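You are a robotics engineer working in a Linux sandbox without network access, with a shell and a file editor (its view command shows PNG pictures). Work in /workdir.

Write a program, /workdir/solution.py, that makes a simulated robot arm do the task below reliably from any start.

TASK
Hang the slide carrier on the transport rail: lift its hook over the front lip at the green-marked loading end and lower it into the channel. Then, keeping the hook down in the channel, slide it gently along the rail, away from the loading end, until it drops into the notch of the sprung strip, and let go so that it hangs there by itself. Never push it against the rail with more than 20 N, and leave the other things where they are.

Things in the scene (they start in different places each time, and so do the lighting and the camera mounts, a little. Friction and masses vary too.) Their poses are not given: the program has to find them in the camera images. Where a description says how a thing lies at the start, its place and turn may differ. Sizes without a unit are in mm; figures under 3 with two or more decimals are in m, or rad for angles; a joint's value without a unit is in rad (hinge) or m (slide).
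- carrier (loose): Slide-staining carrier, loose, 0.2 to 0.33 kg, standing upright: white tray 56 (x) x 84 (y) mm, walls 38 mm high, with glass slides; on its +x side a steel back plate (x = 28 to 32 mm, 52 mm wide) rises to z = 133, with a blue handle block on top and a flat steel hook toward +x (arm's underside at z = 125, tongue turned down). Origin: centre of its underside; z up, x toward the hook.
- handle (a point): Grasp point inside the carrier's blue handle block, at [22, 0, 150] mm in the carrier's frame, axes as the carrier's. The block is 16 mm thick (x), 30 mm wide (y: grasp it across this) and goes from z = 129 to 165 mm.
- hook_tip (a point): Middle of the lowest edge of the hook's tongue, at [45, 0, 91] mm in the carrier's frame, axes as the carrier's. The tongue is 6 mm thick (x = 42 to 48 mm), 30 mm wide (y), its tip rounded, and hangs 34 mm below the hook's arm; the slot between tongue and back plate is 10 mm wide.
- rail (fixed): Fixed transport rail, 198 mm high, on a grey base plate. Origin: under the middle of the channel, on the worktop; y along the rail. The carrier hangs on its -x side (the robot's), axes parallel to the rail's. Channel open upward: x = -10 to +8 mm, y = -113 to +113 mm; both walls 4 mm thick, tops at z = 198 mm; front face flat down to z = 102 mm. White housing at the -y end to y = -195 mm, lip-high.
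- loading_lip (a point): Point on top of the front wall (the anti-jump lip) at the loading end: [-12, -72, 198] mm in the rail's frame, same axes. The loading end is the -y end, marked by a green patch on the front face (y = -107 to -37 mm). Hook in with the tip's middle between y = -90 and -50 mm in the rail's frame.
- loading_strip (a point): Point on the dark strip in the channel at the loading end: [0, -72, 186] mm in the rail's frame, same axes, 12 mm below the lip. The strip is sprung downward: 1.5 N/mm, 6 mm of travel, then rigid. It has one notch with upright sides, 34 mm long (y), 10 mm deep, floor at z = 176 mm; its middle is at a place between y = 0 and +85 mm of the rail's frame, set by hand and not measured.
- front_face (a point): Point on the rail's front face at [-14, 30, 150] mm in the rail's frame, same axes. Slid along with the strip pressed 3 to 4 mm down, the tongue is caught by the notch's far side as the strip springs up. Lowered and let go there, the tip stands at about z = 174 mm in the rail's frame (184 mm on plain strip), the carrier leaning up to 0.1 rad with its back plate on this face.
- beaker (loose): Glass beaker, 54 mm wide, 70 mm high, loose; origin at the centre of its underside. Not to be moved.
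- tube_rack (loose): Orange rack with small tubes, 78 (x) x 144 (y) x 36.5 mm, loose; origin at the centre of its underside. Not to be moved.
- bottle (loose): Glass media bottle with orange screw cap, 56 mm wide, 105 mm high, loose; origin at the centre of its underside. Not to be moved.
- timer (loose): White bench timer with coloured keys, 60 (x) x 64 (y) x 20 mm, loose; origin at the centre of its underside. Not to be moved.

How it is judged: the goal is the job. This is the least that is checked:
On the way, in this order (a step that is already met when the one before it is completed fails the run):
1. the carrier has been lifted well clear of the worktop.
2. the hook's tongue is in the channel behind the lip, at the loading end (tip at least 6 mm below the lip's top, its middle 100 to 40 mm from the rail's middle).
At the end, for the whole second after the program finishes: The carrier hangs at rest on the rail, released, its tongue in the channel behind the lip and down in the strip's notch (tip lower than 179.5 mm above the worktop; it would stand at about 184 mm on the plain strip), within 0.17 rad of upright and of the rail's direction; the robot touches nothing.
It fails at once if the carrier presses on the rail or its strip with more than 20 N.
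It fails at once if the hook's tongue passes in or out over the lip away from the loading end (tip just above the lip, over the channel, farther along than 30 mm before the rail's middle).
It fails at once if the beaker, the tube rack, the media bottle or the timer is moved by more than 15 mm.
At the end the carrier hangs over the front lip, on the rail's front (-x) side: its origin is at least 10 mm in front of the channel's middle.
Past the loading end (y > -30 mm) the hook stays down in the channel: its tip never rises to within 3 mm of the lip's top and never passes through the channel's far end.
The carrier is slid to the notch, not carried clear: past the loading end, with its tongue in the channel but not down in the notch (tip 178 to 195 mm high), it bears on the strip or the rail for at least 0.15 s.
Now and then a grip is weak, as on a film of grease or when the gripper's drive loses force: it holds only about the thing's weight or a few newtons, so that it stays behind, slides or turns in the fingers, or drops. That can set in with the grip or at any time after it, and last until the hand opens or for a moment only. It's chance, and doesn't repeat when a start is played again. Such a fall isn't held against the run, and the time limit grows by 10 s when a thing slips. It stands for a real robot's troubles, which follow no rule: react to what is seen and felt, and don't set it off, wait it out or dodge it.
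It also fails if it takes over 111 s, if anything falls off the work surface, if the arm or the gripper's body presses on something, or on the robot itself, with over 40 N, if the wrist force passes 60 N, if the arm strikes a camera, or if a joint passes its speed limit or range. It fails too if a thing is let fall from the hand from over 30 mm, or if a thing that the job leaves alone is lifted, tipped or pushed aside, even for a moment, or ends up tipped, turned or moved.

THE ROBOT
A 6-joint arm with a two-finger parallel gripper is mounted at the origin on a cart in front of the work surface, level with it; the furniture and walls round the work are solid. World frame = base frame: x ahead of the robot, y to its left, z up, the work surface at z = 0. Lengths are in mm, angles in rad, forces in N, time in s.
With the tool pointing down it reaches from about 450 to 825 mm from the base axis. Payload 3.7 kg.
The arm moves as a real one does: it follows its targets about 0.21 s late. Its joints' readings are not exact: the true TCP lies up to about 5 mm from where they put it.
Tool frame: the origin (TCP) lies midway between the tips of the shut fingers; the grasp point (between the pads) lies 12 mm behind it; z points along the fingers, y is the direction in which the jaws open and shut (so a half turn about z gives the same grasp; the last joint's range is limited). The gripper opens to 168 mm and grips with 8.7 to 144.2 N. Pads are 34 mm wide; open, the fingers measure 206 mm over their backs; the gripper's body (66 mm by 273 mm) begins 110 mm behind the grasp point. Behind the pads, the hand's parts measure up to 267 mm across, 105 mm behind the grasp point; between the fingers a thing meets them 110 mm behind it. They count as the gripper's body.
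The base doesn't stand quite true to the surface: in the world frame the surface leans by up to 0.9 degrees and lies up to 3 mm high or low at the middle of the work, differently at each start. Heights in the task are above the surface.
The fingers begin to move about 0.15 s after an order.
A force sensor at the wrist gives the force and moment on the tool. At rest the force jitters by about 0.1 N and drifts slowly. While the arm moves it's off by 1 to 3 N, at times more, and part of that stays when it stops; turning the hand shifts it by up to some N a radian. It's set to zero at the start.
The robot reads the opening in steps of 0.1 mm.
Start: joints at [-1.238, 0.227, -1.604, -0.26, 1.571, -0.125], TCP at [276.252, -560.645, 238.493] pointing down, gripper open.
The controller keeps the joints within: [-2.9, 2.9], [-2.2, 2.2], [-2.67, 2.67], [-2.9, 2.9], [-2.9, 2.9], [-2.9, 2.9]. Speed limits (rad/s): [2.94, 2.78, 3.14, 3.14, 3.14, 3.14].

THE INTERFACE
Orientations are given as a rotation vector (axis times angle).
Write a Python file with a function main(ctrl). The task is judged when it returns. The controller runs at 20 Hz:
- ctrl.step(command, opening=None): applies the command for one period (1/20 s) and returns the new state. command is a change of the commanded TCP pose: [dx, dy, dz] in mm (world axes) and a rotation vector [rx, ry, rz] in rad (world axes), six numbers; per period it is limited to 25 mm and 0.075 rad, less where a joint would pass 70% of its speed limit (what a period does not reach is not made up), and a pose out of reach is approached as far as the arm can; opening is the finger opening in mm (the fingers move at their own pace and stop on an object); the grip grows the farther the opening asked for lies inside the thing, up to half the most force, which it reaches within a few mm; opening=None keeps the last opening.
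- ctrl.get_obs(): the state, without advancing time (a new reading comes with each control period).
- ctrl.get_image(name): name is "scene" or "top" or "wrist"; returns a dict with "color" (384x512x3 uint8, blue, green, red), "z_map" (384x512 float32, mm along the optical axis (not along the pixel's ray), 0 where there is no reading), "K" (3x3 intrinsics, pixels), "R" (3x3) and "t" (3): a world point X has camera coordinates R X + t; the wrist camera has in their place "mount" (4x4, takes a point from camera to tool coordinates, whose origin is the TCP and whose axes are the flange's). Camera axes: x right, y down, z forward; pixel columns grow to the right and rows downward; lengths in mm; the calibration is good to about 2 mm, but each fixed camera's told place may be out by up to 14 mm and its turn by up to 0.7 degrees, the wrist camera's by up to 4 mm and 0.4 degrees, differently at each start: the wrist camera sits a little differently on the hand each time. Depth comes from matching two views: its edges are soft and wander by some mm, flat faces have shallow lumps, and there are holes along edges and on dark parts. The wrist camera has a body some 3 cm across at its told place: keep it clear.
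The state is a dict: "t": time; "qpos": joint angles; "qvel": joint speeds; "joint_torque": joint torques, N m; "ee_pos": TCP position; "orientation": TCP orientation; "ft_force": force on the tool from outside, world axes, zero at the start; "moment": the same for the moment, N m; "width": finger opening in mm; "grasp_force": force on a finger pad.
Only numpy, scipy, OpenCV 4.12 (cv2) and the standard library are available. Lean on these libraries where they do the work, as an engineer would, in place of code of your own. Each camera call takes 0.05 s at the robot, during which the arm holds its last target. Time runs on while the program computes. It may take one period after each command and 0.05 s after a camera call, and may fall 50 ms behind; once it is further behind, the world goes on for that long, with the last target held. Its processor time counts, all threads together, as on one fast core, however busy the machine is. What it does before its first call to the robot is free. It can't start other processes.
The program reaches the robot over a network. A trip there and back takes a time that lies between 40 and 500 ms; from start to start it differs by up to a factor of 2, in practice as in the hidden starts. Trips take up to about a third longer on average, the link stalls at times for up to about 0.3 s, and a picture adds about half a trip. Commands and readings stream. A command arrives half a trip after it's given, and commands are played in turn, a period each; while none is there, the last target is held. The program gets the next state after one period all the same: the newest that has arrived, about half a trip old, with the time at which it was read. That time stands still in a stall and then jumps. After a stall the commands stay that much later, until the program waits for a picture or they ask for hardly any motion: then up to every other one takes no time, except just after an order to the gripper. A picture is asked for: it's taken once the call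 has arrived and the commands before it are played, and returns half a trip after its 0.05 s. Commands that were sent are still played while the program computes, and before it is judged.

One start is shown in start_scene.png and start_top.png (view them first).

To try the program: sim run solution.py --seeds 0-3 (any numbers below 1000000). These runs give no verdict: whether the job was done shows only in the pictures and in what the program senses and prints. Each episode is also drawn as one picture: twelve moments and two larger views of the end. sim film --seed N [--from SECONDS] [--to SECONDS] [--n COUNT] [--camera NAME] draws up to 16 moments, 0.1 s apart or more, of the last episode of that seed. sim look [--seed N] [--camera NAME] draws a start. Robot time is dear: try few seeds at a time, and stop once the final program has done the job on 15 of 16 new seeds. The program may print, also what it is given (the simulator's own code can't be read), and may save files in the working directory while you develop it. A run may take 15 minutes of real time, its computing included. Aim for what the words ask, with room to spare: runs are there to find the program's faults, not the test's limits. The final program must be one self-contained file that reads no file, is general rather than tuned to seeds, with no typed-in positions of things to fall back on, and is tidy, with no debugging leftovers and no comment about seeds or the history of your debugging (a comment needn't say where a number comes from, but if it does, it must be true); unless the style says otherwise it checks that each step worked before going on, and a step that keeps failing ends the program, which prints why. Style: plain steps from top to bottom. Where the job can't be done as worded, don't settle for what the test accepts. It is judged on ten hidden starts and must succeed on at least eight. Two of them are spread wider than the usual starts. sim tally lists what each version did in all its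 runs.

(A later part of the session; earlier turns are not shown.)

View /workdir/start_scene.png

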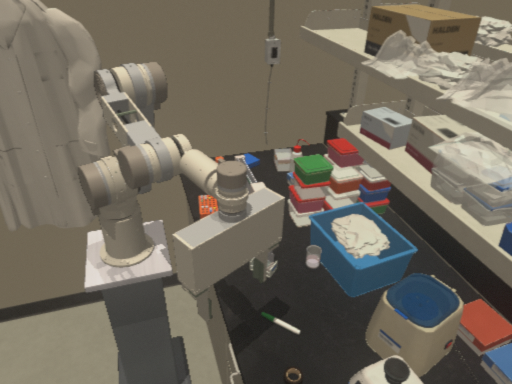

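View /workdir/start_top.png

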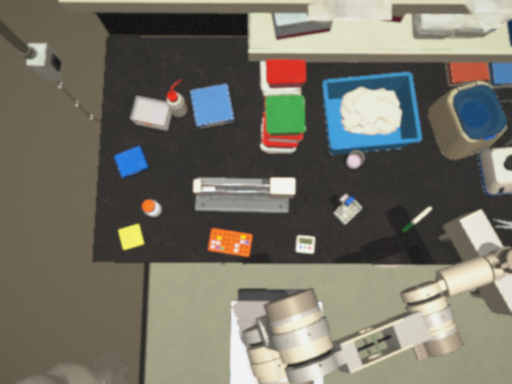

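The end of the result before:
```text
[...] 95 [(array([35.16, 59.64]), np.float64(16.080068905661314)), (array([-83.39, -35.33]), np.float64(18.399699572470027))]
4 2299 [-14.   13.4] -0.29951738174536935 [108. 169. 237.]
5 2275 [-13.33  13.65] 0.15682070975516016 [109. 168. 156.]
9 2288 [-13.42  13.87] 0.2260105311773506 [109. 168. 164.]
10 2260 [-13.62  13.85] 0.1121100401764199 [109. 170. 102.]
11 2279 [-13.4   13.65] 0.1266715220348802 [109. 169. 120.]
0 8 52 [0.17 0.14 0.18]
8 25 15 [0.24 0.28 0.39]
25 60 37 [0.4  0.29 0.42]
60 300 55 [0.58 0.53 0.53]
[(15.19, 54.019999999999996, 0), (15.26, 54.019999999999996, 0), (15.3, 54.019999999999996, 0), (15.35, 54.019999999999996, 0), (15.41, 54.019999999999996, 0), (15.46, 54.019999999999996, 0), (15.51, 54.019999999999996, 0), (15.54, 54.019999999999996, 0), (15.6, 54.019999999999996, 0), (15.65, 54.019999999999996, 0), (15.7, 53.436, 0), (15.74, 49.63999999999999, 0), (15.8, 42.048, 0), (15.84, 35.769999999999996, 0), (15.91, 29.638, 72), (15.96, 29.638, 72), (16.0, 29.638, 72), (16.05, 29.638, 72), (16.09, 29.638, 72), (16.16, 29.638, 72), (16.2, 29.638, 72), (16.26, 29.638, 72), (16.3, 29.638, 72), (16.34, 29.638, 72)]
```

```bash
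cd /workdir; cat > solution.py <<'E'
"""Hang the slide carrier on the transport rail and slide it into the strip's notch.

The top camera says roughly where things are. The wrist camera then measures them, and sees
hook and rail in one picture, so that the errors of its mount and of the joints drop out.
Poses are 4x4 matrices, lengths in mm. The "hand" frame is the tool frame turned over:
z up, x toward the wrist camera. The carrier is held with its hook on the camera's side.
"""
from dataclasses import dataclass

import cv2
import numpy as np
from numpy.linalg import inv, norm
from scipy.optimize import least_squares
from scipy.spatial.transform import Rotation

# Shapes, as boxes (x from, x to, y from, y to, z from, z to) in the thing's own frame.
CARRIER = np.array([
    (14, 30, -15, 15, 129, 165),     # handle
    (30, 48, -15, 15, 125, 130),     # hook's arm
    (42, 48, -15, 15, 91, 130),      # tongue
    (28, 32, -18, 18, 0, 131),       # back plate
    (28, 32, -26, 26, 0, 60),
    (-28, 28, -42, -39, 0, 38),      # tray's walls
    (-28, 28, 39, 42, 0, 38),
    (-28, 18, -42, 42, 0, 23),       # slides
], float)
RAIL = np.array([
    (-14, -10, -113, 113, 102, 198),  # front wall
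    (8, 12, -113, 113, 102, 198),     # back wall
    (-7, 6, -113, -20, 180, 186),     # strip, as far as it cannot have the notch
    (-15, 37, -193, -113, 100, 198),  # housing
    (-16, 24, 113, 134, 100, 198),    # end post
], float)
NOTCH = np.array([(-7, 6, -40, -17, 166, 186), (-7, 6, -17, 17, 166, 176),
                  (-7, 6, 17, 40, 166, 186)], float)
TIP = np.array([45.0, 0, 91])        # points in the carrier's frame
HANDLE_TOP = np.array([22.0, 0, 165])
GRIP = np.array([22.0, 0, 140])      # where the fingertips go
FEET = np.array([(x, y, 0.0) for x in (-28, 32) for y in (-42, 42)])

# Places of the hook's tip in the rail's frame.
LOADING_Y = -68.0
CHANNEL_X = -4.0     # the lip is then in the middle of the hook's slot
FRONT_X = -28.0
LANE_X = -65.0       # far enough out to turn the carrier
OVER_LIP_Z = 213.0
PRESSED_Z = 182.5
NOTCH_FLOOR_Z = 176.0

PERIOD = 0.05
OPEN, SHUT = 52.0, 20.0   # finger openings
TRAVEL_Z = 300.0          # fingertip height of the empty hand between places
LAST_JOINT_RANGE = 2.7    # as much of the last joint's range as a grasp may use
ATTEMPTS = 5


class Failed(Exception):
    """The job cannot go on."""


class Setback(Exception):
    """A step went wrong in a way that a fresh grasp may mend."""


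@dataclass
class Job:
    """What is known about the work so far."""
    rail: np.ndarray = None      # pose in the world
    notch_y: float = None        # in the rail's frame
    handle: np.ndarray = None    # where the handle was last known to be
    stand: np.ndarray = None     # the carrier's pose when it was last grasped
    held: np.ndarray = None      # the carrier's pose in the hand
    empty_force: float = 0.0     # upward force reading with the hand empty
    weight: float = 2.6          # N, until it has been weighed


# ---------------------------------------------------------------- geometry

def frame(position=(0, 0, 0), yaw=0.0, pitch=0.0, roll=0.0):
    pose = np.eye(4)
    pose[:3, :3] = Rotation.from_euler("ZYX", [yaw, pitch, roll]).as_matrix()
    pose[:3, 3] = position
    return pose


TURN_OVER = frame(roll=np.pi)


def angles(pose):
    """Yaw, pitch and roll."""
    return Rotation.from_matrix(pose[:3, :3]).as_euler("ZYX")


def wrap(angle):
    return (angle + np.pi) % (2 * np.pi) - np.pi


def to_world(pose, points):
    return np.asarray(points) @ pose[:3, :3].T + pose[:3, 3]


def to_local(pose, points):
    return (points - pose[:3, 3]) @ pose[:3, :3]


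def inside(points, box):
    return np.all((points > box[0::2]) & (points < box[1::2]), axis=-1)


def raised(pose, height):
    return frame((0, 0, height)) @ pose


def upright_on(table, pose):
    """The pose, stood squarely on the worktop."""
    local = inv(table) @ pose
    return table @ frame((*local[:2, 3], 0), angles(local)[0])


def distance(shape, points):
    """Signed distance of points from a shape made of boxes."""
    gap = np.maximum(shape[:, 0::2] - points[:, None], points[:, None] - shape[:, 1::2])
    return (norm(np.maximum(gap, 0), axis=2) + np.minimum(gap.max(axis=2), 0)).min(axis=1)


def thinned(points, count):
    return points[::max(1, len(points) // count)]


def best_guess(shape, points, guesses):
    points = thinned(points, 200)
    return min(guesses, key=lambda pose: np.minimum(
        np.abs(distance(shape, to_local(pose, points))), 5).sum())


def fit(shape, points, guess, pivot, free):
    """Fit a shape to points, changing only the named parts of the guess, turning about pivot.

    Returns the pose and the share of the points that lie on the shape.
    """
    if len(points) < 50:
        return guess, 0.0
    points = to_local(guess, thinned(points, 1500))
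    index = [("x", "y", "z", "yaw", "pitch", "roll").index(name) for name in free.split()]

    def change(values):
        full = np.zeros(6)
        full[index] = values
        return frame(pivot + full[:3], *full[3:] / 100) @ frame(np.negative(pivot))

    def misfit(values):
        return distance(shape, to_local(change(values), points))

    values = np.zeros(len(index))
    for scale in (3.0, 0.7):
        values = least_squares(misfit, values, loss="cauchy", f_scale=scale,
                               max_nfev=15, ftol=1e-4).x
    return guess @ change(values), np.mean(np.abs(misfit(values)) < 2)


# ---------------------------------------------------------------- the robot

class Picture:
    """An image as world points, given the camera's pose."""

    def __init__(self, image, camera):
        K, depth = image["K"], image["z_map"]
        row, column = np.indices(depth.shape)
        rays = np.dstack([(column - K[0, 2]) / K[0, 0], (row - K[1, 2]) / K[1, 1],
                          np.ones(depth.shape)])
        self.grid = to_world(camera, rays * depth[..., None])
        self.valid = depth > 0
        self.points = self.grid[self.valid]
        hsv = cv2.cvtColor(image["color"], cv2.COLOR_BGR2HSV)
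        self.blue = cv2.inRange(hsv, (90, 100, 40), (130, 255, 255)) > 0

    def within(self, pose, box):
        """The points inside a box given in the frame of pose."""
        return self.points[inside(to_local(pose, self.points), box)]


def hand_pose(*states):
    """The hand's pose, averaged over some readings."""
    tool = frame(np.mean([s["ee_pos"] for s in states], axis=0))
    tool[:3, :3] = Rotation.from_rotvec([s["orientation"] for s in states]).mean().as_matrix()
    return tool @ TURN_OVER


class Arm:
    def __init__(self, ctrl):
        self.ctrl = ctrl
        self.state = ctrl.get_obs()
        self.pose = hand_pose(self.state)   # where the hand has been sent
        self.force = np.zeros(3)            # the force when it last stood still
        self.camera_shift = 0.0             # sideways error of the wrist camera's mount
        self.least_grip = None              # the grip is watched while this is set

    def step(self, pose=None, opening=None):
        pose = self.pose if pose is None else pose
        turn = Rotation.from_matrix(pose[:3, :3] @ self.pose[:3, :3].T).as_rotvec()
        self.state = self.ctrl.step(np.r_[pose[:3, 3] - self.pose[:3, 3], turn], opening)
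        self.pose = pose

    def wait(self, seconds):
        for _ in range(round(seconds / PERIOD)):
            self.step()

    def set_fingers(self, opening):
        """Move the fingers without a jerk and wait until the readings show the result."""
        for width in np.linspace(self.state["width"], opening, 10):
            self.step(opening=width)
        for _ in range(40):
            self.step()
            gripping = opening == SHUT and self.state["grasp_force"] > 50
            if gripping or abs(self.state["width"] - opening) < 2:
                break

    def last_joint(self, pose):
        """The angle that the last joint would have with the hand at pose."""
        def twist(p):
            return np.arctan2(p[1, 3], p[0, 3]) - angles(p)[0]
        return wrap(self.state["qpos"][5] + twist(pose) - twist(hand_pose(self.state)))

    def move(self, goal, speed, limit=15.0, until=None):
        """Go straight to goal. Returns True if until() ended the move early.

        Raises Setback if the grip fails or the force changes by more than limit.
        """
        start, start_angles = self.pose[:3, 3], angles(self.pose)
        shift, turn = goal[:3, 3] - start, angles(goal) - start_angles
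        way_round = self.last_joint(self.pose) - self.last_joint(goal)
        turn[0] = way_round + wrap(turn[0] - way_round)
        ramp = 0.1 + speed / 400
        duration = ramp + max(norm(shift) / speed, norm(turn) / min(1.4, speed / 80))
        times = np.arange(PERIOD / 2, duration, PERIOD)
        pace = np.minimum(np.minimum(times, times[::-1]), ramp)
        for share in np.cumsum(pace) / pace.sum():
            self.step(frame(start + share * shift, *(start_angles + share * turn)))
            self.check_grip()
            if norm(self.state["ft_force"] - self.force) > limit:
                self.step(hand_pose(self.state))
                raise Setback("the hand met resistance")
            if until is not None and until():
                return True
        return False

    def check_grip(self):
        if self.least_grip is None:
            return
        if self.state["width"] < 26:
            raise Setback("the carrier left the fingers")
        if self.state["grasp_force"] < self.least_grip:
            raise Setback("the grip lost its force")

    def look(self):
        """Come to rest, take a wrist picture, and read the hand's pose and force afresh."""
        self.wait(0.45)
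        image = self.ctrl.get_image("wrist")
        states = []
        for _ in range(4):
            self.step()
            states.append(self.state)
        self.pose = hand_pose(*states)
        self.force = np.mean([s["ft_force"] for s in states], axis=0)
        mount = frame((0, -self.camera_shift, 0)) @ TURN_OVER @ image["mount"]
        return Picture(image, self.pose @ mount)


# ---------------------------------------------------------------- seeing

def blobs(mask):
    count, labels, stats, _ = cv2.connectedComponentsWithStats(mask.astype(np.uint8))
    by_size = np.argsort(-stats[1:, cv2.CC_STAT_AREA]) + 1
    return (labels == i for i in by_size if stats[i, cv2.CC_STAT_AREA] >= 12)


def find_worktop(picture):
    """A frame whose x-y plane is the worktop."""
    points = thinned(picture.points[np.abs(picture.points[:, 2]) < 35], 4000)
    if len(points) < 300:
        raise Failed("the worktop is not in view")
    terms = np.c_[points[:, :2], np.ones(len(points))]
    slope_x, slope_y, height = least_squares(
        lambda plane: terms @ plane - points[:, 2], [0, 0, np.percentile(points[:, 2], 30)],
        jac=lambda plane: terms.copy(), loss="cauchy", f_scale=1.5).x
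    return frame((0, 0, height), pitch=-slope_x, roll=slope_y)


def spot_rail(picture, table):
    """The rail's rough pose: a long narrow thing as high as the lip, its front to the robot."""
    grid = to_local(table, picture.grid)
    for blob in blobs(picture.valid & (np.abs(grid[..., 2] - 198) < 22)):
        points = grid[blob][:, :2].astype(np.float32)
        middle, size, _ = cv2.minAreaRect(points)
        if 290 < max(size) < 380 and 25 < min(size) < 90:
            channel = points[norm(points - middle, axis=1) < 70]
            line = cv2.fitLine(channel, cv2.DIST_L2, 0, 0.01, 0.01).ravel()
            along = line[:2] * np.sign(line[1])
            origin = line[2:] + along * ((middle - line[2:]) @ along + 30)
            return frame((*origin, 0), np.arctan2(-along[0], along[1]))
    return None


def spot_handle(picture, table):
    """The top of the handle: a small blue thing well above the worktop."""
    for blob in blobs(picture.blue):
        points = to_local(table, picture.grid[blob & picture.valid])
        if len(points) < 8:
            continue
        top = np.median(points[points[:, 2] > np.percentile(points[:, 2], 85) - 4], axis=0)
        spread = np.percentile(norm(points[:, :2] - top[:2], axis=1), 80)
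        if 125 < top[2] < 290 and spread < 25:
            return to_world(table, top)
    return None


def measure_camera_shift(picture, hand):
    """How far to the side the picture puts the middle between the fingers."""
    y = to_local(hand, picture.within(hand, (5, 30, -110, 110, 15, 55)))[:, 1]
    return (np.percentile(y[y > 0], 2) + np.percentile(y[y < 0], 98)) / 2


def measure_rail(picture, rough):
    rough = upright_on(find_worktop(picture), rough)
    points = picture.within(rough, (-40, 62, -220, 160, 182, 212))
    shifts = range(-24, 25, 4)
    guess = best_guess(RAIL, points, [rough @ frame((x, y, 0)) for x in shifts for y in shifts])
    rail, share = fit(RAIL, points, guess, (0, 0, 198), "x y z yaw")
    return rail if share > 0.6 else None


def measure_notch(picture, rail):
    strip = to_local(rail, picture.within(rail, (-4, 3, -40, 112, 170, 192)))

    def misfit(y):
        near = strip[np.abs(strip[:, 1] - y) < 26] - (0, y, 0)
        return np.minimum(np.abs(distance(NOTCH, near)), 3).mean() if len(near) > 100 else np.inf

    y = min(np.arange(-8, 93, 0.5), key=misfit)
    return y if misfit(y) < 1.2 else None


def measure_carrier(picture, hand, rail):
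    """The pose of the carrier when it is not in the hand, standing or hanging."""
    table = find_worktop(picture)
    top = spot_handle(picture, table)
    if top is None:
        return None
    points = picture.within(frame(top), (-70, 70, -70, 70, -148, 8))
    points = points[(to_local(hand, points)[:, 2] < -10)
                    & ~inside(to_local(rail, points), (-19, 45, -200, 140, 0, 202))]
    guess = best_guess(CARRIER, points, [frame(top, yaw) @ frame(-HANDLE_TOP)
                                         for yaw in np.arange(0, 2 * np.pi, 0.1)])
    carrier, share = fit(CARRIER, points, guess, GRIP, "x y z yaw pitch roll")
    if np.abs(to_local(table, to_world(carrier, FEET))[:, 2]).max() < 5:
        carrier, share = fit(CARRIER, points, upright_on(table, carrier), GRIP, "x y z yaw")
    return carrier if share > 0.5 else None


def measure_held(picture, hand):
    """The carrier's pose in the hand, from the outline of handle and hook between the fingers."""
    blue = to_local(hand, picture.grid[picture.blue & picture.valid])
    blue = blue[inside(blue, (-35, 35, -10, 10, -15, 55))]
    if len(blue) < 100:
        return None
    top = np.median(blue[blue[:, 2] > np.percentile(blue[:, 2], 85) - 3], axis=0)
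    guess = frame((top[0], 0, top[2])) @ frame(-HANDLE_TOP)
    points = to_local(hand, picture.within(hand @ guess, (5, 58, -10, 10, 112, 175)))
    held, share = fit(CARRIER[:3], points, guess, GRIP, "x z pitch")
    return held if share > 0.6 else None


def refine_rail(picture, rail, tip_y):
    """The rail's pose, corrected across and in height from its walls beside the hook."""
    points = picture.within(rail, (-20, 18, -108, 108, 192, 203))
    away = np.abs(to_local(rail, points)[:, 1] - tip_y)
    refined, share = fit(RAIL[:2], points[(away > 26) & (away < 90)], rail, (0, 0, 198), "x z")
    return refined if share > 0.6 else rail


# ---------------------------------------------------------------- the carrier in the hand

def tip_on_rail(job, carrier):
    return to_local(job.rail, to_world(carrier, TIP))


def is_hooked(job, carrier):
    return bool(inside(tip_on_rail(job, carrier), (-11, 8, -113, 113, 165, 194)))


def is_in_notch(job, carrier):
    turn = Rotation.from_matrix((inv(job.rail) @ carrier)[:3, :3]).magnitude()
    return is_hooked(job, carrier) and tip_on_rail(job, carrier)[2] < 178.5 and turn < 0.16


def hand_for_tip(job, x, y, z):
    """The hand's pose that holds the carrier square to the rail with its tip at x, y, z."""
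    return job.rail @ frame(np.array([x, y, z]) - TIP) @ inv(job.held)


def bearing(job, force):
    """The upward force on the carrier from what it rests on."""
    return force[2] - job.empty_force + job.weight


def check_hold(arm, job):
    """Look, make sure that the carrier has not slipped, and return where its tip is."""
    picture = arm.look()
    arm.check_grip()
    held = measure_held(picture, arm.pose)
    if held is None:
        raise Setback("the carrier is not in the hand as it should be")
    slip = norm(to_world(held, TIP) - to_world(job.held, TIP))
    turn = abs(angles(held)[1] - angles(job.held)[1])
    job.held = held
    if slip > 3 or turn > 0.04:
        raise Setback(f"the carrier slipped {slip:.0f} mm and {turn:.2f} rad in the fingers")
    job.rail = refine_rail(picture, job.rail, tip_on_rail(job, arm.pose @ held)[1])
    return tip_on_rail(job, arm.pose @ held)


def lower_until_borne(arm, job, depth, speed):
    return arm.move(raised(arm.pose, -depth), speed, limit=10,
                    until=lambda: bearing(job, arm.state["ft_force"]) > 0.6 * job.weight)


def carry(arm, job, goal):
    """Take the carrier to a pose of the hand by the lane in front of the rail."""
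    def in_lane(hand):
        x, y, z = to_local(job.rail, hand[:3, 3])
        lane = to_local(job.rail, hand_for_tip(job, LANE_X, 0, OVER_LIP_Z)[:3, 3])
        return frame(to_world(job.rail, (min(x, lane[0]), y, z)), *angles(hand))

    for pose in (in_lane(arm.pose), in_lane(goal), goal):
        arm.move(pose, 160)


# ---------------------------------------------------------------- the steps

def survey(arm, job):
    """Find the rail and the handle roughly, from above."""
    for _ in range(3):
        image = arm.ctrl.get_image("top")
        view = frame(image["t"])
        view[:3, :3] = image["R"]
        picture = Picture(image, inv(view))
        table = find_worktop(picture)
        job.rail, job.handle = spot_rail(picture, table), spot_handle(picture, table)
        if job.rail is not None and job.handle is not None:
            return
    raise Failed("the top camera does not show both the rail and the carrier")


def inspect_rail(arm, job):
    """Measure the rail and its notch with the wrist camera."""
    arm.step(opening=OPEN)
    arm.move(raised(arm.pose, TRAVEL_Z - arm.pose[2, 3]), 250)
    for x, y in ((-70, 5), (-60, 25), (-80, -15)):
        arm.move(job.rail @ frame((x, y, TRAVEL_Z)), 300)
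        arm.camera_shift += measure_camera_shift(arm.look(), arm.pose)
        picture = arm.look()
        rail = measure_rail(picture, job.rail)
        if rail is not None:
            job.rail, job.notch_y = rail, measure_notch(picture, rail)
            if job.notch_y is not None:
                return
    raise Failed("the wrist camera cannot make out the rail and its notch")


def find_carrier(arm, job):
    """Look down on the place where the handle was last, and return the carrier's pose."""
    yaw = angles(job.rail)[0]
    for back in (25, 70, -20):
        height = max(job.handle[2] + 40, TRAVEL_Z - 30)
        arm.move(raised(arm.pose, max(0, height - arm.pose[2, 3])), 200)
        arm.move(frame((*job.handle[:2], height), yaw) @ frame((-back, 0, 0)), 300)
        carrier = measure_carrier(arm.look(), arm.pose, job.rail)
        if carrier is not None:
            return carrier
    raise Failed("the carrier is not to be seen standing or hanging; it may have fallen over")


def grasp(arm, job, carrier, half_turn=0.0):
    """Look again from just above the handle, then take it between the fingers."""
    grip = frame(GRIP, half_turn)
    arm.move(carrier @ raised(grip, 130 if not is_hooked(job, carrier) else 50), 250)
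    if not is_hooked(job, carrier):
        arm.move(carrier @ raised(grip, 75), 200)
    carrier = measure_carrier(arm.look(), arm.pose, job.rail)
    if carrier is None:
        raise Setback("the carrier could not be measured from close by")
    job.stand, job.held = carrier, inv(grip)
    arm.move(carrier @ raised(grip, 38), 150)
    arm.move(carrier @ grip, 60, limit=8)
    arm.wait(0.3)
    job.empty_force = arm.force[2]
    arm.set_fingers(SHUT)
    if abs(arm.state["width"] - 30) > 2:
        raise Setback(f"the fingers shut to {arm.state['width']:.0f} mm, not on the handle")
    arm.least_grip = 35.0


def turn_within_reach(arm, job, carrier):
    """Turn a carrier whose hook points where the last joint cannot bring the camera."""
    turn = 0.75 * np.sign(arm.last_joint(carrier @ frame(GRIP)))
    grasp(arm, job, carrier, half_turn=np.pi)
    turned = job.stand @ frame(yaw=turn)
    arm.move(raised(arm.pose, 5), 30)
    arm.move(raised(turned @ inv(job.held), 5), 80)
    arm.move(raised(arm.pose, -4), 10)
    lower_until_borne(arm, job, 2, 2)


def lift(arm, job):
    """Lift the carrier a little, check that it came along, then take it up to the lip's height."""
    arm.move(raised(arm.pose, 18), 60)
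    check_hold(arm, job)
    weight = job.empty_force - arm.force[2]
    if not 1.0 < weight < 5.0:
        raise Setback(f"the hand carries {weight:.1f} N, which is not the carrier's weight")
    job.weight = weight
    arm.move(raised(arm.pose, OVER_LIP_Z - tip_on_rail(job, arm.pose @ job.held)[2]), 160)


def hook_in(arm, job):
    """Bring the hook over the lip at the loading end and lower it into the channel."""
    carry(arm, job, hand_for_tip(job, FRONT_X, LOADING_Y, OVER_LIP_Z))
    check_hold(arm, job)
    for _ in range(3):
        arm.move(hand_for_tip(job, CHANNEL_X, LOADING_Y, OVER_LIP_Z - 6), 25, limit=6)
        if abs(check_hold(arm, job)[0] - CHANNEL_X) < 1.5:
            arm.move(hand_for_tip(job, CHANNEL_X, LOADING_Y, 189), 15, limit=6)
            return
    raise Setback("the hook would not line up with the channel")


def press_strip(arm, job):
    """Press the strip down with the tongue."""
    y = tip_on_rail(job, arm.pose @ job.held)[1]
    arm.move(hand_for_tip(job, CHANNEL_X, y, PRESSED_Z), 6, limit=10)
    check_hold(arm, job)
    if not is_hooked(job, arm.pose @ job.held) or not 2 < bearing(job, arm.force) < 9:
        raise Setback("the tongue is not pressing on the strip as it should")


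def slide_to_notch(arm, job):
    """Slide along in short legs, looking after each, and creep until the strip springs up."""
    start = tip_on_rail(job, arm.pose @ job.held)[1]
    way = np.sign(job.notch_y - start)
    length = max(0.0, abs(job.notch_y - start) - 7)
    for gone in np.linspace(0, length, int(np.ceil(length / 55)) + 1)[1:]:
        arm.move(hand_for_tip(job, CHANNEL_X, start + way * gone, PRESSED_Z), 18, limit=7)
        check_hold(arm, job)
        if bearing(job, arm.force) < 2:
            raise Setback("the tongue came off the strip before the notch")
    if not arm.move(hand_for_tip(job, CHANNEL_X, job.notch_y + 3 * way, PRESSED_Z), 2.5, limit=9,
                    until=lambda: bearing(job, arm.state["ft_force"]) < 1.5):
        raise Setback("the strip did not spring up at the notch")
    # The strip springs up as the tongue clears the near side, 2 mm short of the middle.
    middle = tip_on_rail(job, hand_pose(arm.state) @ job.held)[1] + 1.5 * way
    arm.move(hand_for_tip(job, CHANNEL_X, middle, PRESSED_Z), 4, limit=10)


def seat_in_notch(arm, job):
    """Lower the tongue until the notch's floor takes the carrier's weight."""
    y = check_hold(arm, job)[1]
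    if bearing(job, arm.force) > 1.5:
        raise Setback("the tongue still bears on the strip")
    arm.move(hand_for_tip(job, CHANNEL_X, y, NOTCH_FLOOR_Z + 1), 6, limit=6)
    if not lower_until_borne(arm, job, 6, 2):
        raise Setback("the notch's floor was not felt")


def put_down(arm, job):
    """After a setback, rest what is still in the hand on the strip or where it stood before."""
    if arm.least_grip is None:
        return
    arm.least_grip = 0.0
    try:
        held = measure_held(arm.look(), arm.pose)
        arm.check_grip()
        job.held = job.held if held is None else held
        if is_hooked(job, arm.pose @ job.held):
            lower_until_borne(arm, job, 20, 3)
            return
        stand = job.stand @ inv(job.held)
        if norm((arm.pose - stand)[:2, 3]) > 30:
            carry(arm, job, raised(stand, arm.pose[2, 3] - stand[2, 3]))
        if (arm.pose - stand)[2, 3] > 25:
            arm.move(raised(stand, 20), 120)
            held = measure_held(arm.look(), arm.pose)
            job.held = job.held if held is None else held
        gap = to_local(job.stand, to_world(arm.pose @ job.held, FEET))[:, 2].min()
        arm.move(raised(arm.pose, -max(0, gap - 1.5)), 15, limit=8)
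        lower_until_borne(arm, job, 6, 2)
    except Setback as setback:
        print(f"While putting it down, {setback}.")


def let_go(arm, job):
    """Open the fingers and take them up off the handle."""
    arm.least_grip = None
    if job.held is not None:
        job.handle = to_world(hand_pose(arm.state) @ job.held, HANDLE_TOP)
    arm.set_fingers(OPEN)
    arm.move(raised(arm.pose, 50), 80)


def main(ctrl):
    arm, job = Arm(ctrl), Job()
    try:
        survey(arm, job)
        inspect_rail(arm, job)
        carrier = find_carrier(arm, job)
        for _ in range(ATTEMPTS):
            try:
                if abs(arm.last_joint(carrier @ frame(GRIP))) > LAST_JOINT_RANGE:
                    turn_within_reach(arm, job, carrier)
                else:
                    grasp(arm, job, carrier)
                    if not is_hooked(job, carrier):
                        lift(arm, job)
                        hook_in(arm, job)
                    press_strip(arm, job)
                    slide_to_notch(arm, job)
                    seat_in_notch(arm, job)
            except Setback as setback:
                print(f"At {arm.state['t']:.0f} s {setback}; taking a fresh grip.")
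                put_down(arm, job)
            let_go(arm, job)
            carrier = find_carrier(arm, job)
            if is_in_notch(job, carrier):
                print(f"Done: the carrier hangs in the notch, its tip "
                      f"{tip_on_rail(job, carrier)[2]:.1f} mm above the worktop.")
                return
        raise Failed(f"the carrier is not in the notch after {ATTEMPTS} grasps")
    except (Failed, Setback) as failure:
        print(f"Stopped: {failure}.")
E
cat > dev/tail.py <<'E'


import pickle as _pk, functools as _ft
_main=main
class _Rec:
    def __init__(s,c): s.c=c;s.log=[];s.ims=[]
    def step(s,d,o=None): r=s.c.step(d,o);s.log.append((r,np.array(d),o));return r
    def get_obs(s): return s.c.get_obs()
    def get_image(s,n): i=s.c.get_image(n);s.ims.append((n,i,s.c.get_obs(),len(s.log)));return i
_ev=[]
def _trace(name):
    f=globals()[name]
    def g(arm,job,*a,**k):
        r=None
        try:
            r=f(arm,job,*a,**k);return r
        finally:
            s=f"{arm.state['t']:5.1f} {name}"
            if name=='check_hold':
                s+=f" tip {tip_on_rail(job,arm.pose@job.held)} heldtip {to_world(job.held,TIP)} pitch {angles(job.held)[1]:.3f} F {arm.force} bear {bearing(job,arm.force):.1f} rail {job.rail[:3,3]}"
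            if name=='inspect_rail': s+=f" rail {job.rail[:3,3]} yaw {angles(job.rail)[0]:.3f} notch {job.notch_y} shift {arm.camera_shift:.1f}"
            if name=='find_carrier' and r is not None: s+=f" {r[:3,3]} tip {tip_on_rail(job,r)} ang {angles(inv(job.rail)@r).round(3).tolist()} q6 {arm.last_joint(r@frame(GRIP)):.2f}"
            if name=='slide_to_notch': s+=f" {tip_on_rail(job,arm.pose@job.held)}"
            _ev.append((name,arm.state['t'],len(arm.ctrl.ims),{k:np.copy(v) for k,v in vars(job).items()},arm.camera_shift))
            print(s)
    globals()[name]=g
for _n in 'inspect_rail find_carrier grasp check_hold turn_within_reach slide_to_notch seat_in_notch put_down'.split(): _trace(_n)
def main(c):
    np.set_printoptions(precision=1,suppress=True,linewidth=200)
    ctrl=_Rec(c)
    try: _main(ctrl)
    finally:
        n='/workdir/dev/r_%d.pkl'%int(abs(ctrl.ims[0][1]['t'][0])*1000);print(n)
        _pk.dump({'log':ctrl.log,'ims':ctrl.ims,'ev':_ev},open(n,'wb'))
E
cat > dev/go.sh <<'E'
cd /workdir; cat solution.py $2 dev/tail.py > dev/run.py; sim run dev/run.py --seeds $1
E
bash dev/go.sh 0-1
```

```text
seed 0: ran (88.91 s, 1.54 s of it while the program computed)
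  peaks (forces smoothed over 0.04 s; joint_speed as a share of its limit): {'wrist_N': 10.34, 'joint_speed': 0.45}
  printed:
      7.5 inspect_rail rail [597.9  46.6   7. ] yaw 0.113 notch 33.0 shift -0.9
     11.8 find_carrier [ 558.9 -355.9    3.2] tip [-121.4 -370.4   93.6] ang [2.553, -0.0, 0.002] q6 2.92
     18.5 grasp
     19.2 turn_within_reach
    At 19 s the grip lost its force; taking a fresh grip.
     22.5 put_down
     28.0 find_carrier [ 562.5 -354.8    3.7] tip [-122.1 -377.5   94.1] ang [2.754, 0.001, 0.003] q6 2.72
     34.6 grasp
     37.7 turn_within_reach
     43.3 find_carrier [ 563.7 -352.9    4.2] tip [-121.4 -408.1   94.6] ang [-2.793, -0.001, 0.003] q6 1.97
     51.8 grasp
     53.8 check_hold tip [-118.  -410.9  113.7] heldtip [ 24.2   0.  -47.8] pitch -0.021 F [ 1.  -1.2 -3. ] bear -0.5 rail [597.9  46.6   7. ]
     60.1 check_hold tip [-29. -68. 213.] heldtip [ 24.3   0.  -47.8] pitch -0.022 F [-1.2 -0.4 -3.1] bear -0.1 rail [599.   46.7   7.1]
     62.8 check_hold tip [ -4.3 -68.  206.7] heldtip [ 24.2   0.  -47.9] pitch -0.019 F [-1.4 -0.4 -2.9] bear 0.1 rail [599.2  46.7   7.3]
     66.7 check_hold tip [ -3.6 -68.1 182.6] heldtip [ 24.5   0.  -47.7] pitch -0.025 F [-1.1 -1.7  3.5] bear 6.5 rail [599.3  46.7   7.5]
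     70.9 check_hold tip [ -3.4 -21.  182.6] heldtip [ 24.7   0.  -47.6] pitch -0.028 F [-1.1 -1.6  3.6] bear 6.6 rail [598.8  46.7   7.3]
     75.1 check_hold tip [ -4.1  26.  182.6] heldtip [ 24.3   0.  -47.8] pitch -0.021 F [-1.2 -1.6  3.2] bear 6.2 rail [598.4  46.6   7. ]
     78.0 slide_to_notch [ -4.   31.5 182.5]
     79.5 check_hold tip [ -3.7  31.5 182.7] heldtip [ 24.4   0.  -47.8] pitch -0.023 F [-1.4 -0.4 -2.9] bear 0.1 rail [598.4  46.6   6.9]
     81.9 seat_in_notch
     87.1 find_carrier [551.6  71.6  88.1] tip [ -5.3  32.9 174.9] ang [0.001, -0.074, -0.016] q6 -0.13
    Done: the carrier hangs in the notch, its tip 174.9 mm above the worktop.
    /workdir/dev/r_80951.pkl
seed 1: ran (51.21 s, 0.65 s of it while the program computed)
  peaks (forces smoothed over 0.04 s; joint_speed as a share of its limit): {'wrist_N': 4.56, 'joint_speed': 0.25}
  printed:
      6.8 inspect_rail rail [505.7  46.1   3.9] yaw 0.220 notch 27.0 shift 2.8
     10.8 find_carrier [ 458.3 -366.7    5.1] tip [ -94.9 -374.3   92.7] ang [0.414, 0.002, -0.002] q6 -1.41
     17.1 grasp
     18.9 check_hold tip [ -93.5 -374.7  111.7] heldtip [ 24.4   0.  -48.3] pitch -0.019 F [ 0.1  1.2 -2.8] bear -0.2 rail [505.7  46.1   3.9]
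     25.0 check_hold tip [-29.6 -68.1 213.4] heldtip [ 24.4   0.  -48.2] pitch -0.020 F [ 0.3  1.1 -2.9] bear -0.0 rail [507.3  46.4   3.6]
     27.4 check_hold tip [ -3.8 -68.  206.7] heldtip [ 24.6   0.  -48.2] pitch -0.019 F [ 0.3  1.  -2.9] bear -0.0 rail [507.3  46.4   3.9]
     31.2 check_hold tip [ -3.5 -68.1 182.6] heldtip [ 24.9   0.  -48. ] pitch -0.029 F [0.3 0.1 3.6] bear 6.4 rail [507.3  46.4   4. ]
     35.0 check_hold tip [ -4.1 -24.  182.3] heldtip [ 24.6   0.  -48.1] pitch -0.020 F [ 0.8 -0.7  4.1] bear 7.0 rail [507.   46.4   4. ]
     38.8 check_hold tip [ -3.3  20.  182.7] heldtip [ 25.    0.  -48.1] pitch -0.025 F [ 0.9 -0.2  3.2] bear 6.1 rail [506.6  46.3   3.8]
     41.4 slide_to_notch [ -4.   25.5 182.5]
     42.6 check_hold tip [ -4.4  25.5 182.7] heldtip [ 24.6   0.  -48.2] pitch -0.019 F [ 0.2  1.  -2.6] bear 0.2 rail [506.6  46.3   3.5]
     44.8 seat_in_notch
     49.6 find_carrier [459.6  61.1  85.5] tip [ -5.5  26.2 175.5] ang [-0.006, -0.076, -0.014] q6 -0.25
    Done: the carrier hangs in the notch, its tip 175.5 mm above the worktop.
    /workdir/dev/r_86006.pkl
seed 0 drawn, picture: /workdir/pics/film_9_0.png
seed 1 drawn, picture: /workdir/pics/film_9_1.png
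2 run
```

View /workdir/pics/film_9_0.png

```bash
cd /workdir; cat > dev/pl.py <<'E'
import sys,pickle,numpy as np,cv2
d=pickle.load(open(f'dev/r_{sys.argv[1]}.pkl','rb'));a,b=float(sys.argv[2]),float(sys.argv[3])
L=d['log'];t=np.array([o['t'] for o,_,_ in L]);F=np.array([o['ft_force'] for o,_,_ in L]);E=np.array([o['ee_pos'] for o,_,_ in L]);M=np.array([o['moment'] for o,_,_ in L])
W=np.array([[o['width'],o['grasp_force']] for o,_,_ in L]);k=(t>=a)&(t<=b)
img=np.zeros((1000,1600,3),np.uint8);X=(t[k]-a)/(b-a)*1600
for s in range(int(a),int(b)+1): x=int((s-a)/(b-a)*1600);cv2.line(img,(x,0),(x,1000),(40,40,40));cv2.putText(img,str(s),(x,12),0,.4,(200,200,200))
for f in range(-10,11,2): cv2.line(img,(0,220-f*20),(1600,220-f*20),(70,70,70) if f==0 else (30,30,30))
def pl(y,c): cv2.polylines(img,[np.c_[X,y].astype(np.int32)],False,c)
for j,c in enumerate([(0,0,255),(0,255,0),(255,160,0)]):
    pl(220-F[k,j]*20,c);pl(520-(M[k,j])*150,c);e=E[k,j];pl(990-(e-e.min())/max(np.ptp(e),1)*180,c)
pl(790-W[k,0]*2,(255,255,255));pl(790-W[k,1]*2,(0,255,255))
for n,i,o,_ in d['ims']: cv2.circle(img,(int((o['t']-a)/(b-a)*1600),25),4,(255,255,255),-1)
cv2.imwrite(sys.argv[4] if len(sys.argv)>4 else 'm.png',img)
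E
python3 dev/pl.py 80951 15 40 m.png; python3 dev/pl.py 86006 22 50 m2.png
```

View /workdir/m.png

View /workdir/m2.png

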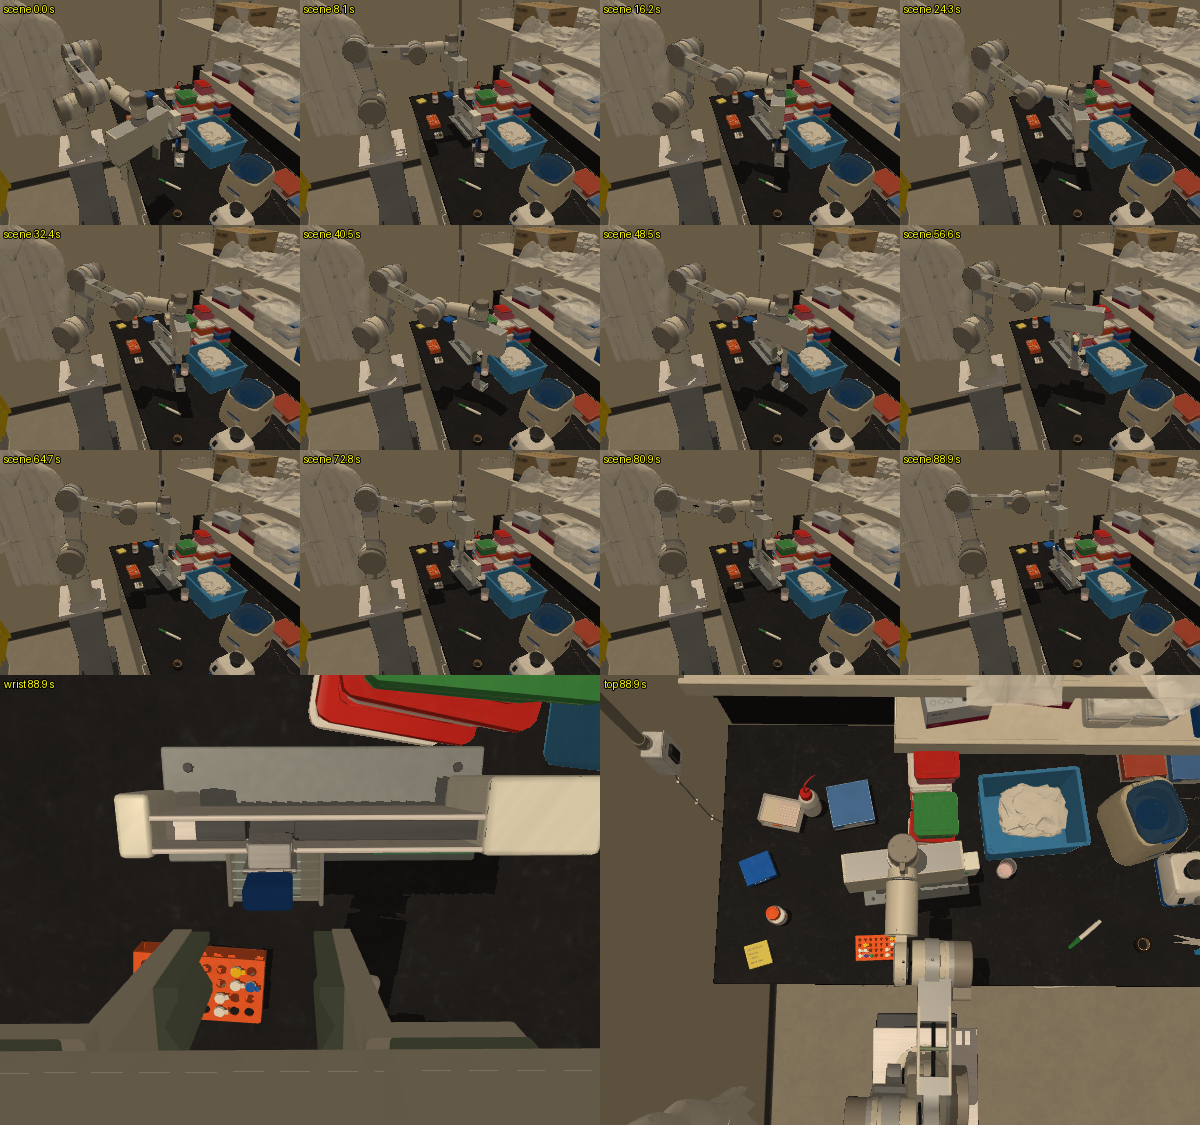

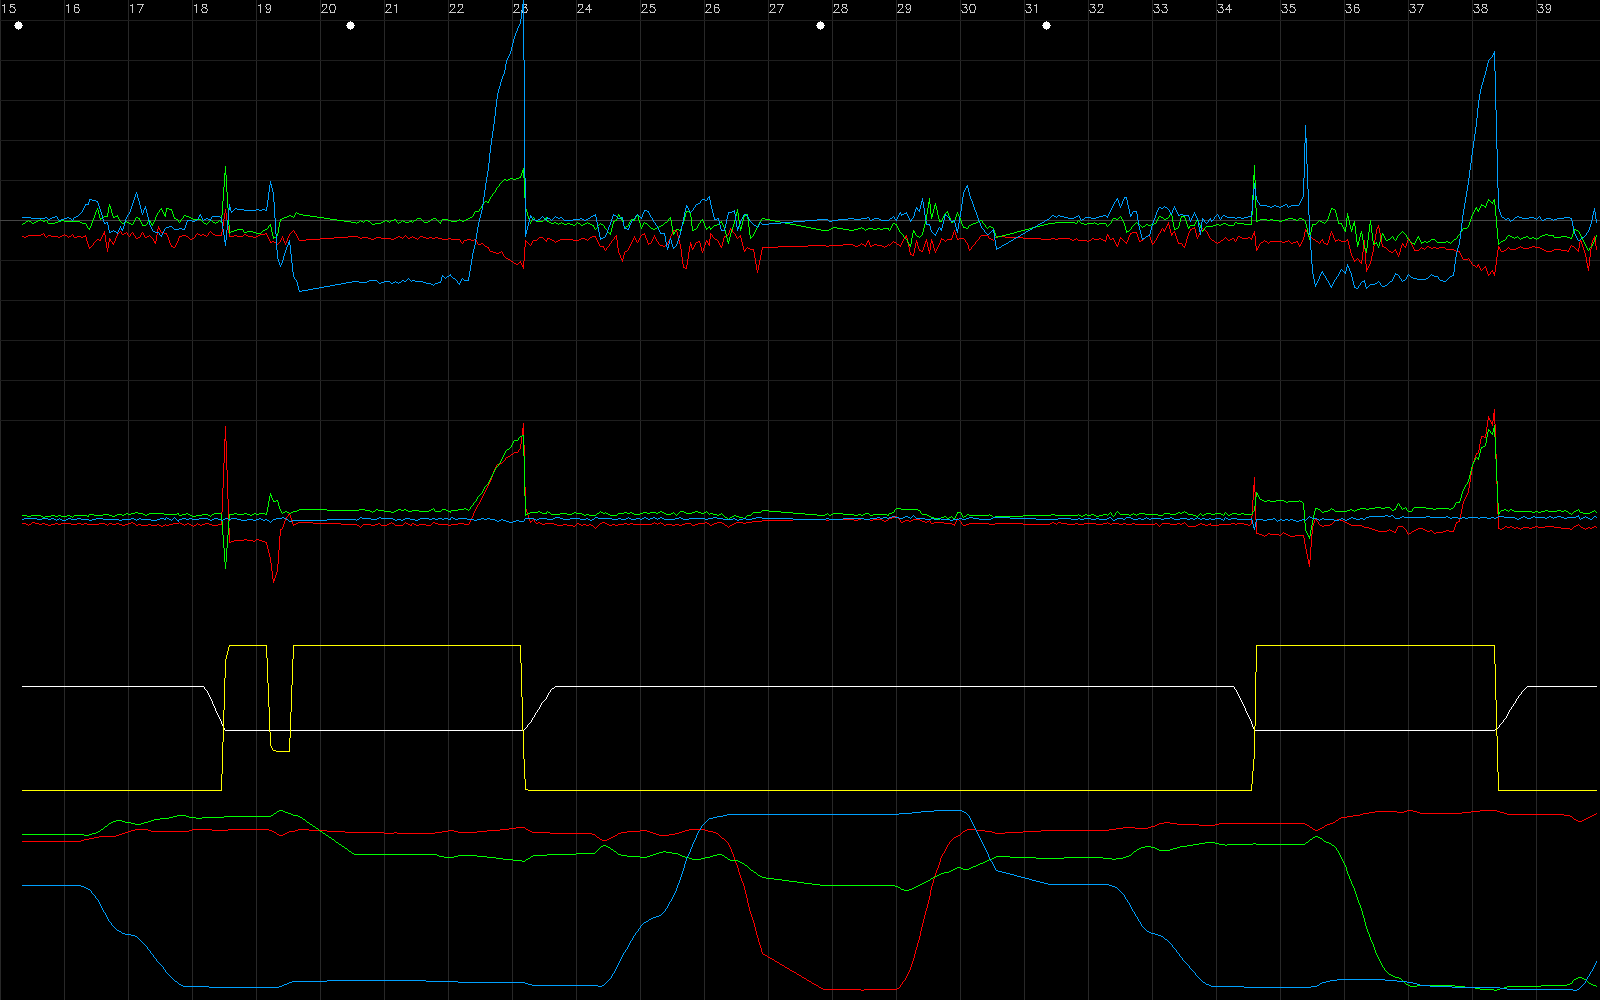

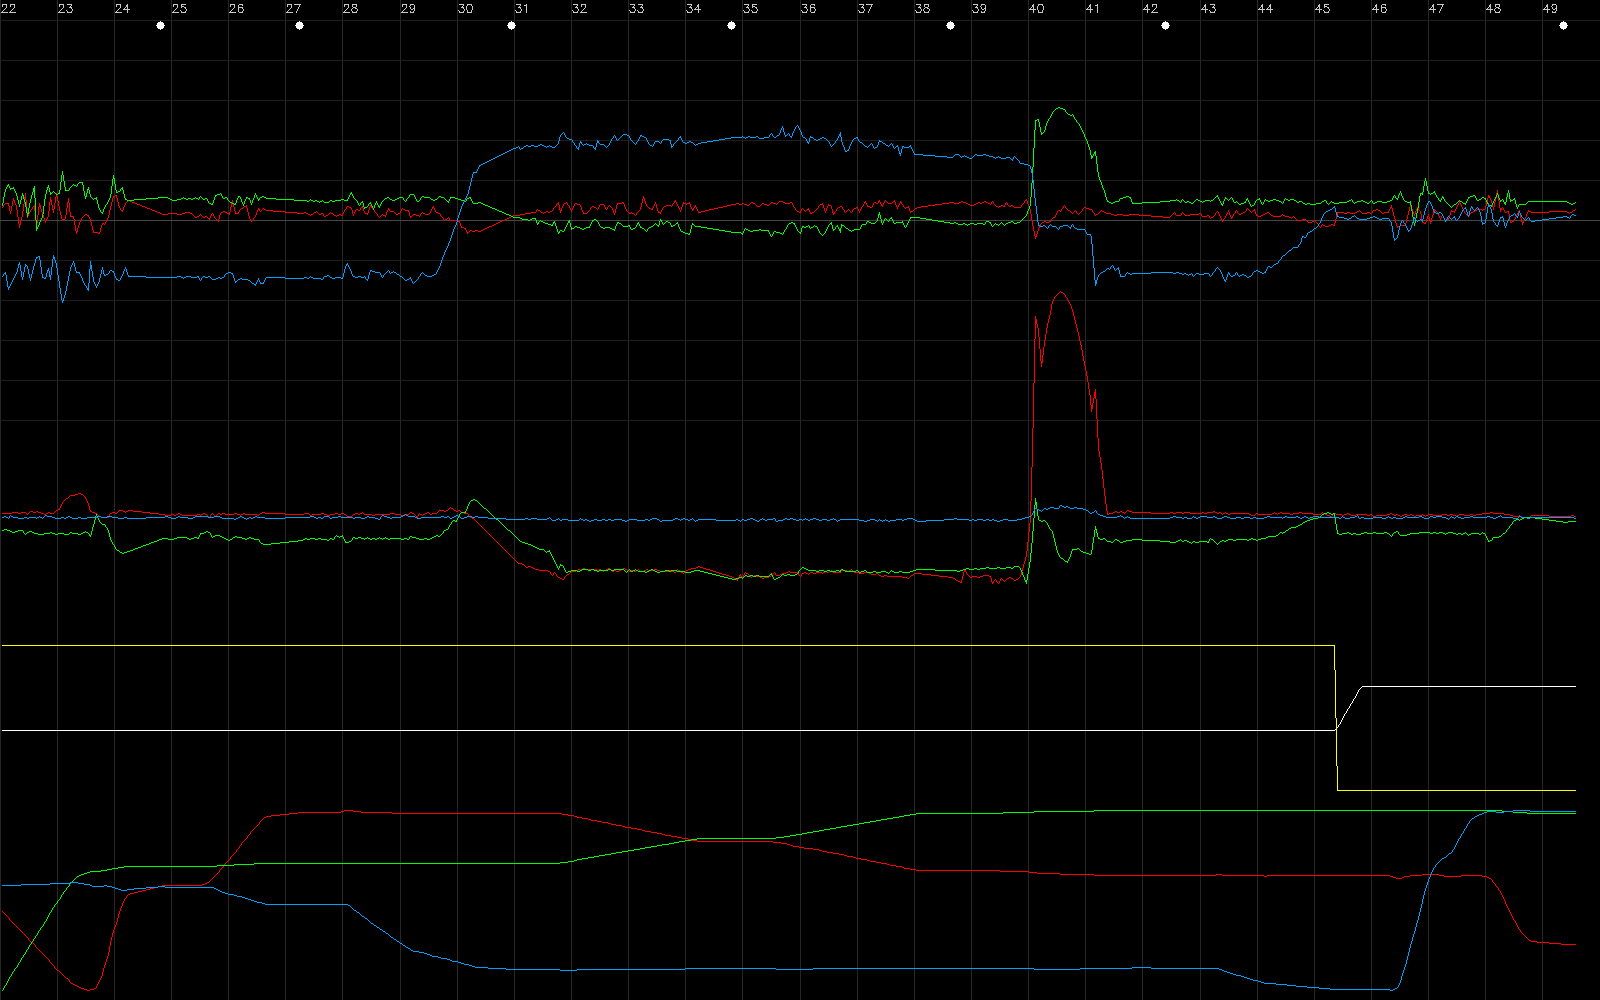

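```bash
cd /workdir; cat > dev/a6.py <<'E'
import sys,time,pickle;sys.path.insert(0,'.')
import solution as S
from solution import *
np.set_printoptions(linewidth=200,suppress=True,precision=2)
for top,box in ((130,(5,58,-10,10,112,175)),(131,(5,58,-10,10,112,175)),(131,(5,58,-10,10,100,175)),(131,(17,58,-10,10,100,175)),(131,(17,58,-10,10,104,175))):
  S.CARRIER[1:3,5]=top;print(top,box)
  for f,sh in (('86006',2.9),('64043',.25),('88021',-.45)):
    d=pickle.load(open(f'dev/p2_{f}.pkl','rb'));r=[]
    for i in (4,5,9,10,11):
      n,im,o,_=d['ims'][i];H=hand_pose(o);pic=Picture(im,H@frame((0,-sh*(i>4),0))@TURN_OVER@im['mount'])
      if i==4: table=find_worktop(pic);H4=H
      g=frame(-GRIP);
      pts=to_local(H,pic.within(H@g,box))
      held,q=fit(S.CARRIER[:3],pts,g,GRIP,"x z pitch")
      c=inv(table)@H4@held
      r.append(f"{(np.arctan2(c[2,0],c[2,2]))*-1000:5.0f} z{to_world(c,TIP)[2]-91:5.1f} x{to_world(held,TIP)[0]:5.1f} q{q:.2f}")
      if i==4:
        L=to_local(held,pts);a=np.median(L[inside(L,(18,26,-9,9,160,170)),2]);b=np.median(L[inside(L,(36,45,-9,9,125,135)),2]);e=np.median(L[inside(L,(26,34,-9,9,138,158)),0]);h=np.median(L[inside(L,(44,54,-9,9,105,125)),0])
        r.append(f"[{a:.1f} {b:.1f} {e:.1f} {h:.1f}]")
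    print(' | '.join(r))
E
python3 dev/a6.py
```

```text
130 (5, 58, -10, 10, 112, 175)
  -23 z  0.9 x 24.4 q0.99 | [164.8 130.3 30.2 47.5] |   -19 z  1.9 x 24.8 q0.99 |   -18 z  1.9 x 24.6 q0.99 |   -20 z  2.0 x 24.6 q0.99 |   -27 z  2.1 x 25.0 q0.99
  -22 z  1.2 x 24.4 q0.99 | [164.8 130.4 30.1 47.6] |   -23 z  2.2 x 24.3 q0.99 |   -24 z  2.2 x 24.4 q0.99 |   -21 z  2.2 x 24.2 q0.99 |   -24 z  2.3 x 24.5 q0.99
  -18 z  1.0 x 23.9 q0.99 | [164.8 130.3 30.1 47.7] |   -22 z  1.6 x 24.1 q0.99 |   -14 z  1.6 x 23.7 q0.99 |   -14 z  1.5 x 23.7 q0.99 |   -18 z  1.6 x 23.9 q0.99
131 (5, 58, -10, 10, 112, 175)
   -6 z  0.2 x 23.5 q0.99 | [165.1 130.9 30.1 47.9] |    -1 z  1.1 x 23.8 q0.99 |    -3 z  1.2 x 23.8 q0.99 |    -5 z  1.3 x 23.9 q0.99 |   -11 z  1.4 x 24.2 q0.99
   -7 z  0.6 x 23.6 q0.99 | [165.1 131.0 30.0 48.0] |    -8 z  1.5 x 23.5 q0.99 |    -7 z  1.5 x 23.5 q0.99 |    -7 z  1.5 x 23.6 q1.00 |    -8 z  1.6 x 23.7 q0.99
   -3 z  0.3 x 23.2 q0.99 | [165.2 131.0 30.0 48.1] |    -7 z  0.9 x 23.3 q1.00 |    -0 z  0.9 x 23.0 q0.99 |    -0 z  0.9 x 23.0 q0.99 |    -3 z  0.9 x 23.1 q1.00
131 (5, 58, -10, 10, 100, 175)
   -4 z  0.2 x 23.4 q0.99 | [165.1 130.9 30.2 47.9] |     3 z  1.1 x 23.6 q0.99 |     0 z  1.2 x 23.6 q0.99 |    -2 z  1.3 x 23.7 q0.99 |    -7 z  1.3 x 24.0 q0.99
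   -7 z  0.6 x 23.6 q1.00 | [165.1 131.0 30.0 48.0] |    -9 z  1.5 x 23.6 q0.99 |    -5 z  1.5 x 23.4 q0.99 |    -7 z  1.5 x 23.6 q1.00 |   -10 z  1.5 x 23.8 q0.99
   -4 z  0.3 x 23.2 q0.99 | [165.2 131.0 30.1 48.1] |    -7 z  0.9 x 23.3 q1.00 |    -0 z  0.9 x 23.0 q0.99 |    -2 z  0.9 x 23.1 q1.00 |    -4 z  0.9 x 23.2 q1.00
131 (17, 58, -10, 10, 100, 175)
   -2 z  0.2 x 23.3 q1.00 | [165.1 130.9 30.1 48.0] |     2 z  1.1 x 23.6 q1.00 |     0 z  1.2 x 23.6 q1.00 |    -3 z  1.3 x 23.7 q1.00 |    -7 z  1.3 x 23.9 q1.00
   -6 z  0.6 x 23.6 q1.00 | [165.1 130.9 30.0 48.0] |    -8 z  1.5 x 23.5 q1.00 |    -5 z  1.5 x 23.4 q1.00 |    -7 z  1.5 x 23.6 q1.00 |    -9 z  1.6 x 23.8 q1.00
   -4 z  0.3 x 23.2 q1.00 | [165.2 131.0 30.0 48.1] |    -7 z  0.9 x 23.3 q1.00 |     1 z  0.9 x 23.0 q1.00 |    -2 z  0.9 x 23.1 q1.00 |    -3 z  0.9 x 23.1 q1.00
131 (17, 58, -10, 10, 104, 175)
   -3 z  0.2 x 23.4 q1.00 | [165.1 130.9 30.1 47.9] |     1 z  1.1 x 23.6 q1.00 |    -0 z  1.2 x 23.7 q1.00 |    -3 z  1.3 x 23.8 q1.00 |    -8 z  1.3 x 24.0 q1.00
   -6 z  0.6 x 23.6 q1.00 | [165.1 130.9 30.0 48.0] |    -8 z  1.5 x 23.6 q1.00 |    -6 z  1.5 x 23.5 q1.00 |    -7 z  1.5 x 23.6 q1.00 |    -8 z  1.6 x 23.7 q1.00
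   -4 z  0.3 x 23.2 q1.00 | [165.2 131.0 30.0 48.1] |    -8 z  0.9 x 23.3 q1.00 |     1 z  0.9 x 22.9 q1.00 |    -1 z  0.9 x 23.1 q1.00 |    -3 z  0.9 x 23.1 q1.00
```

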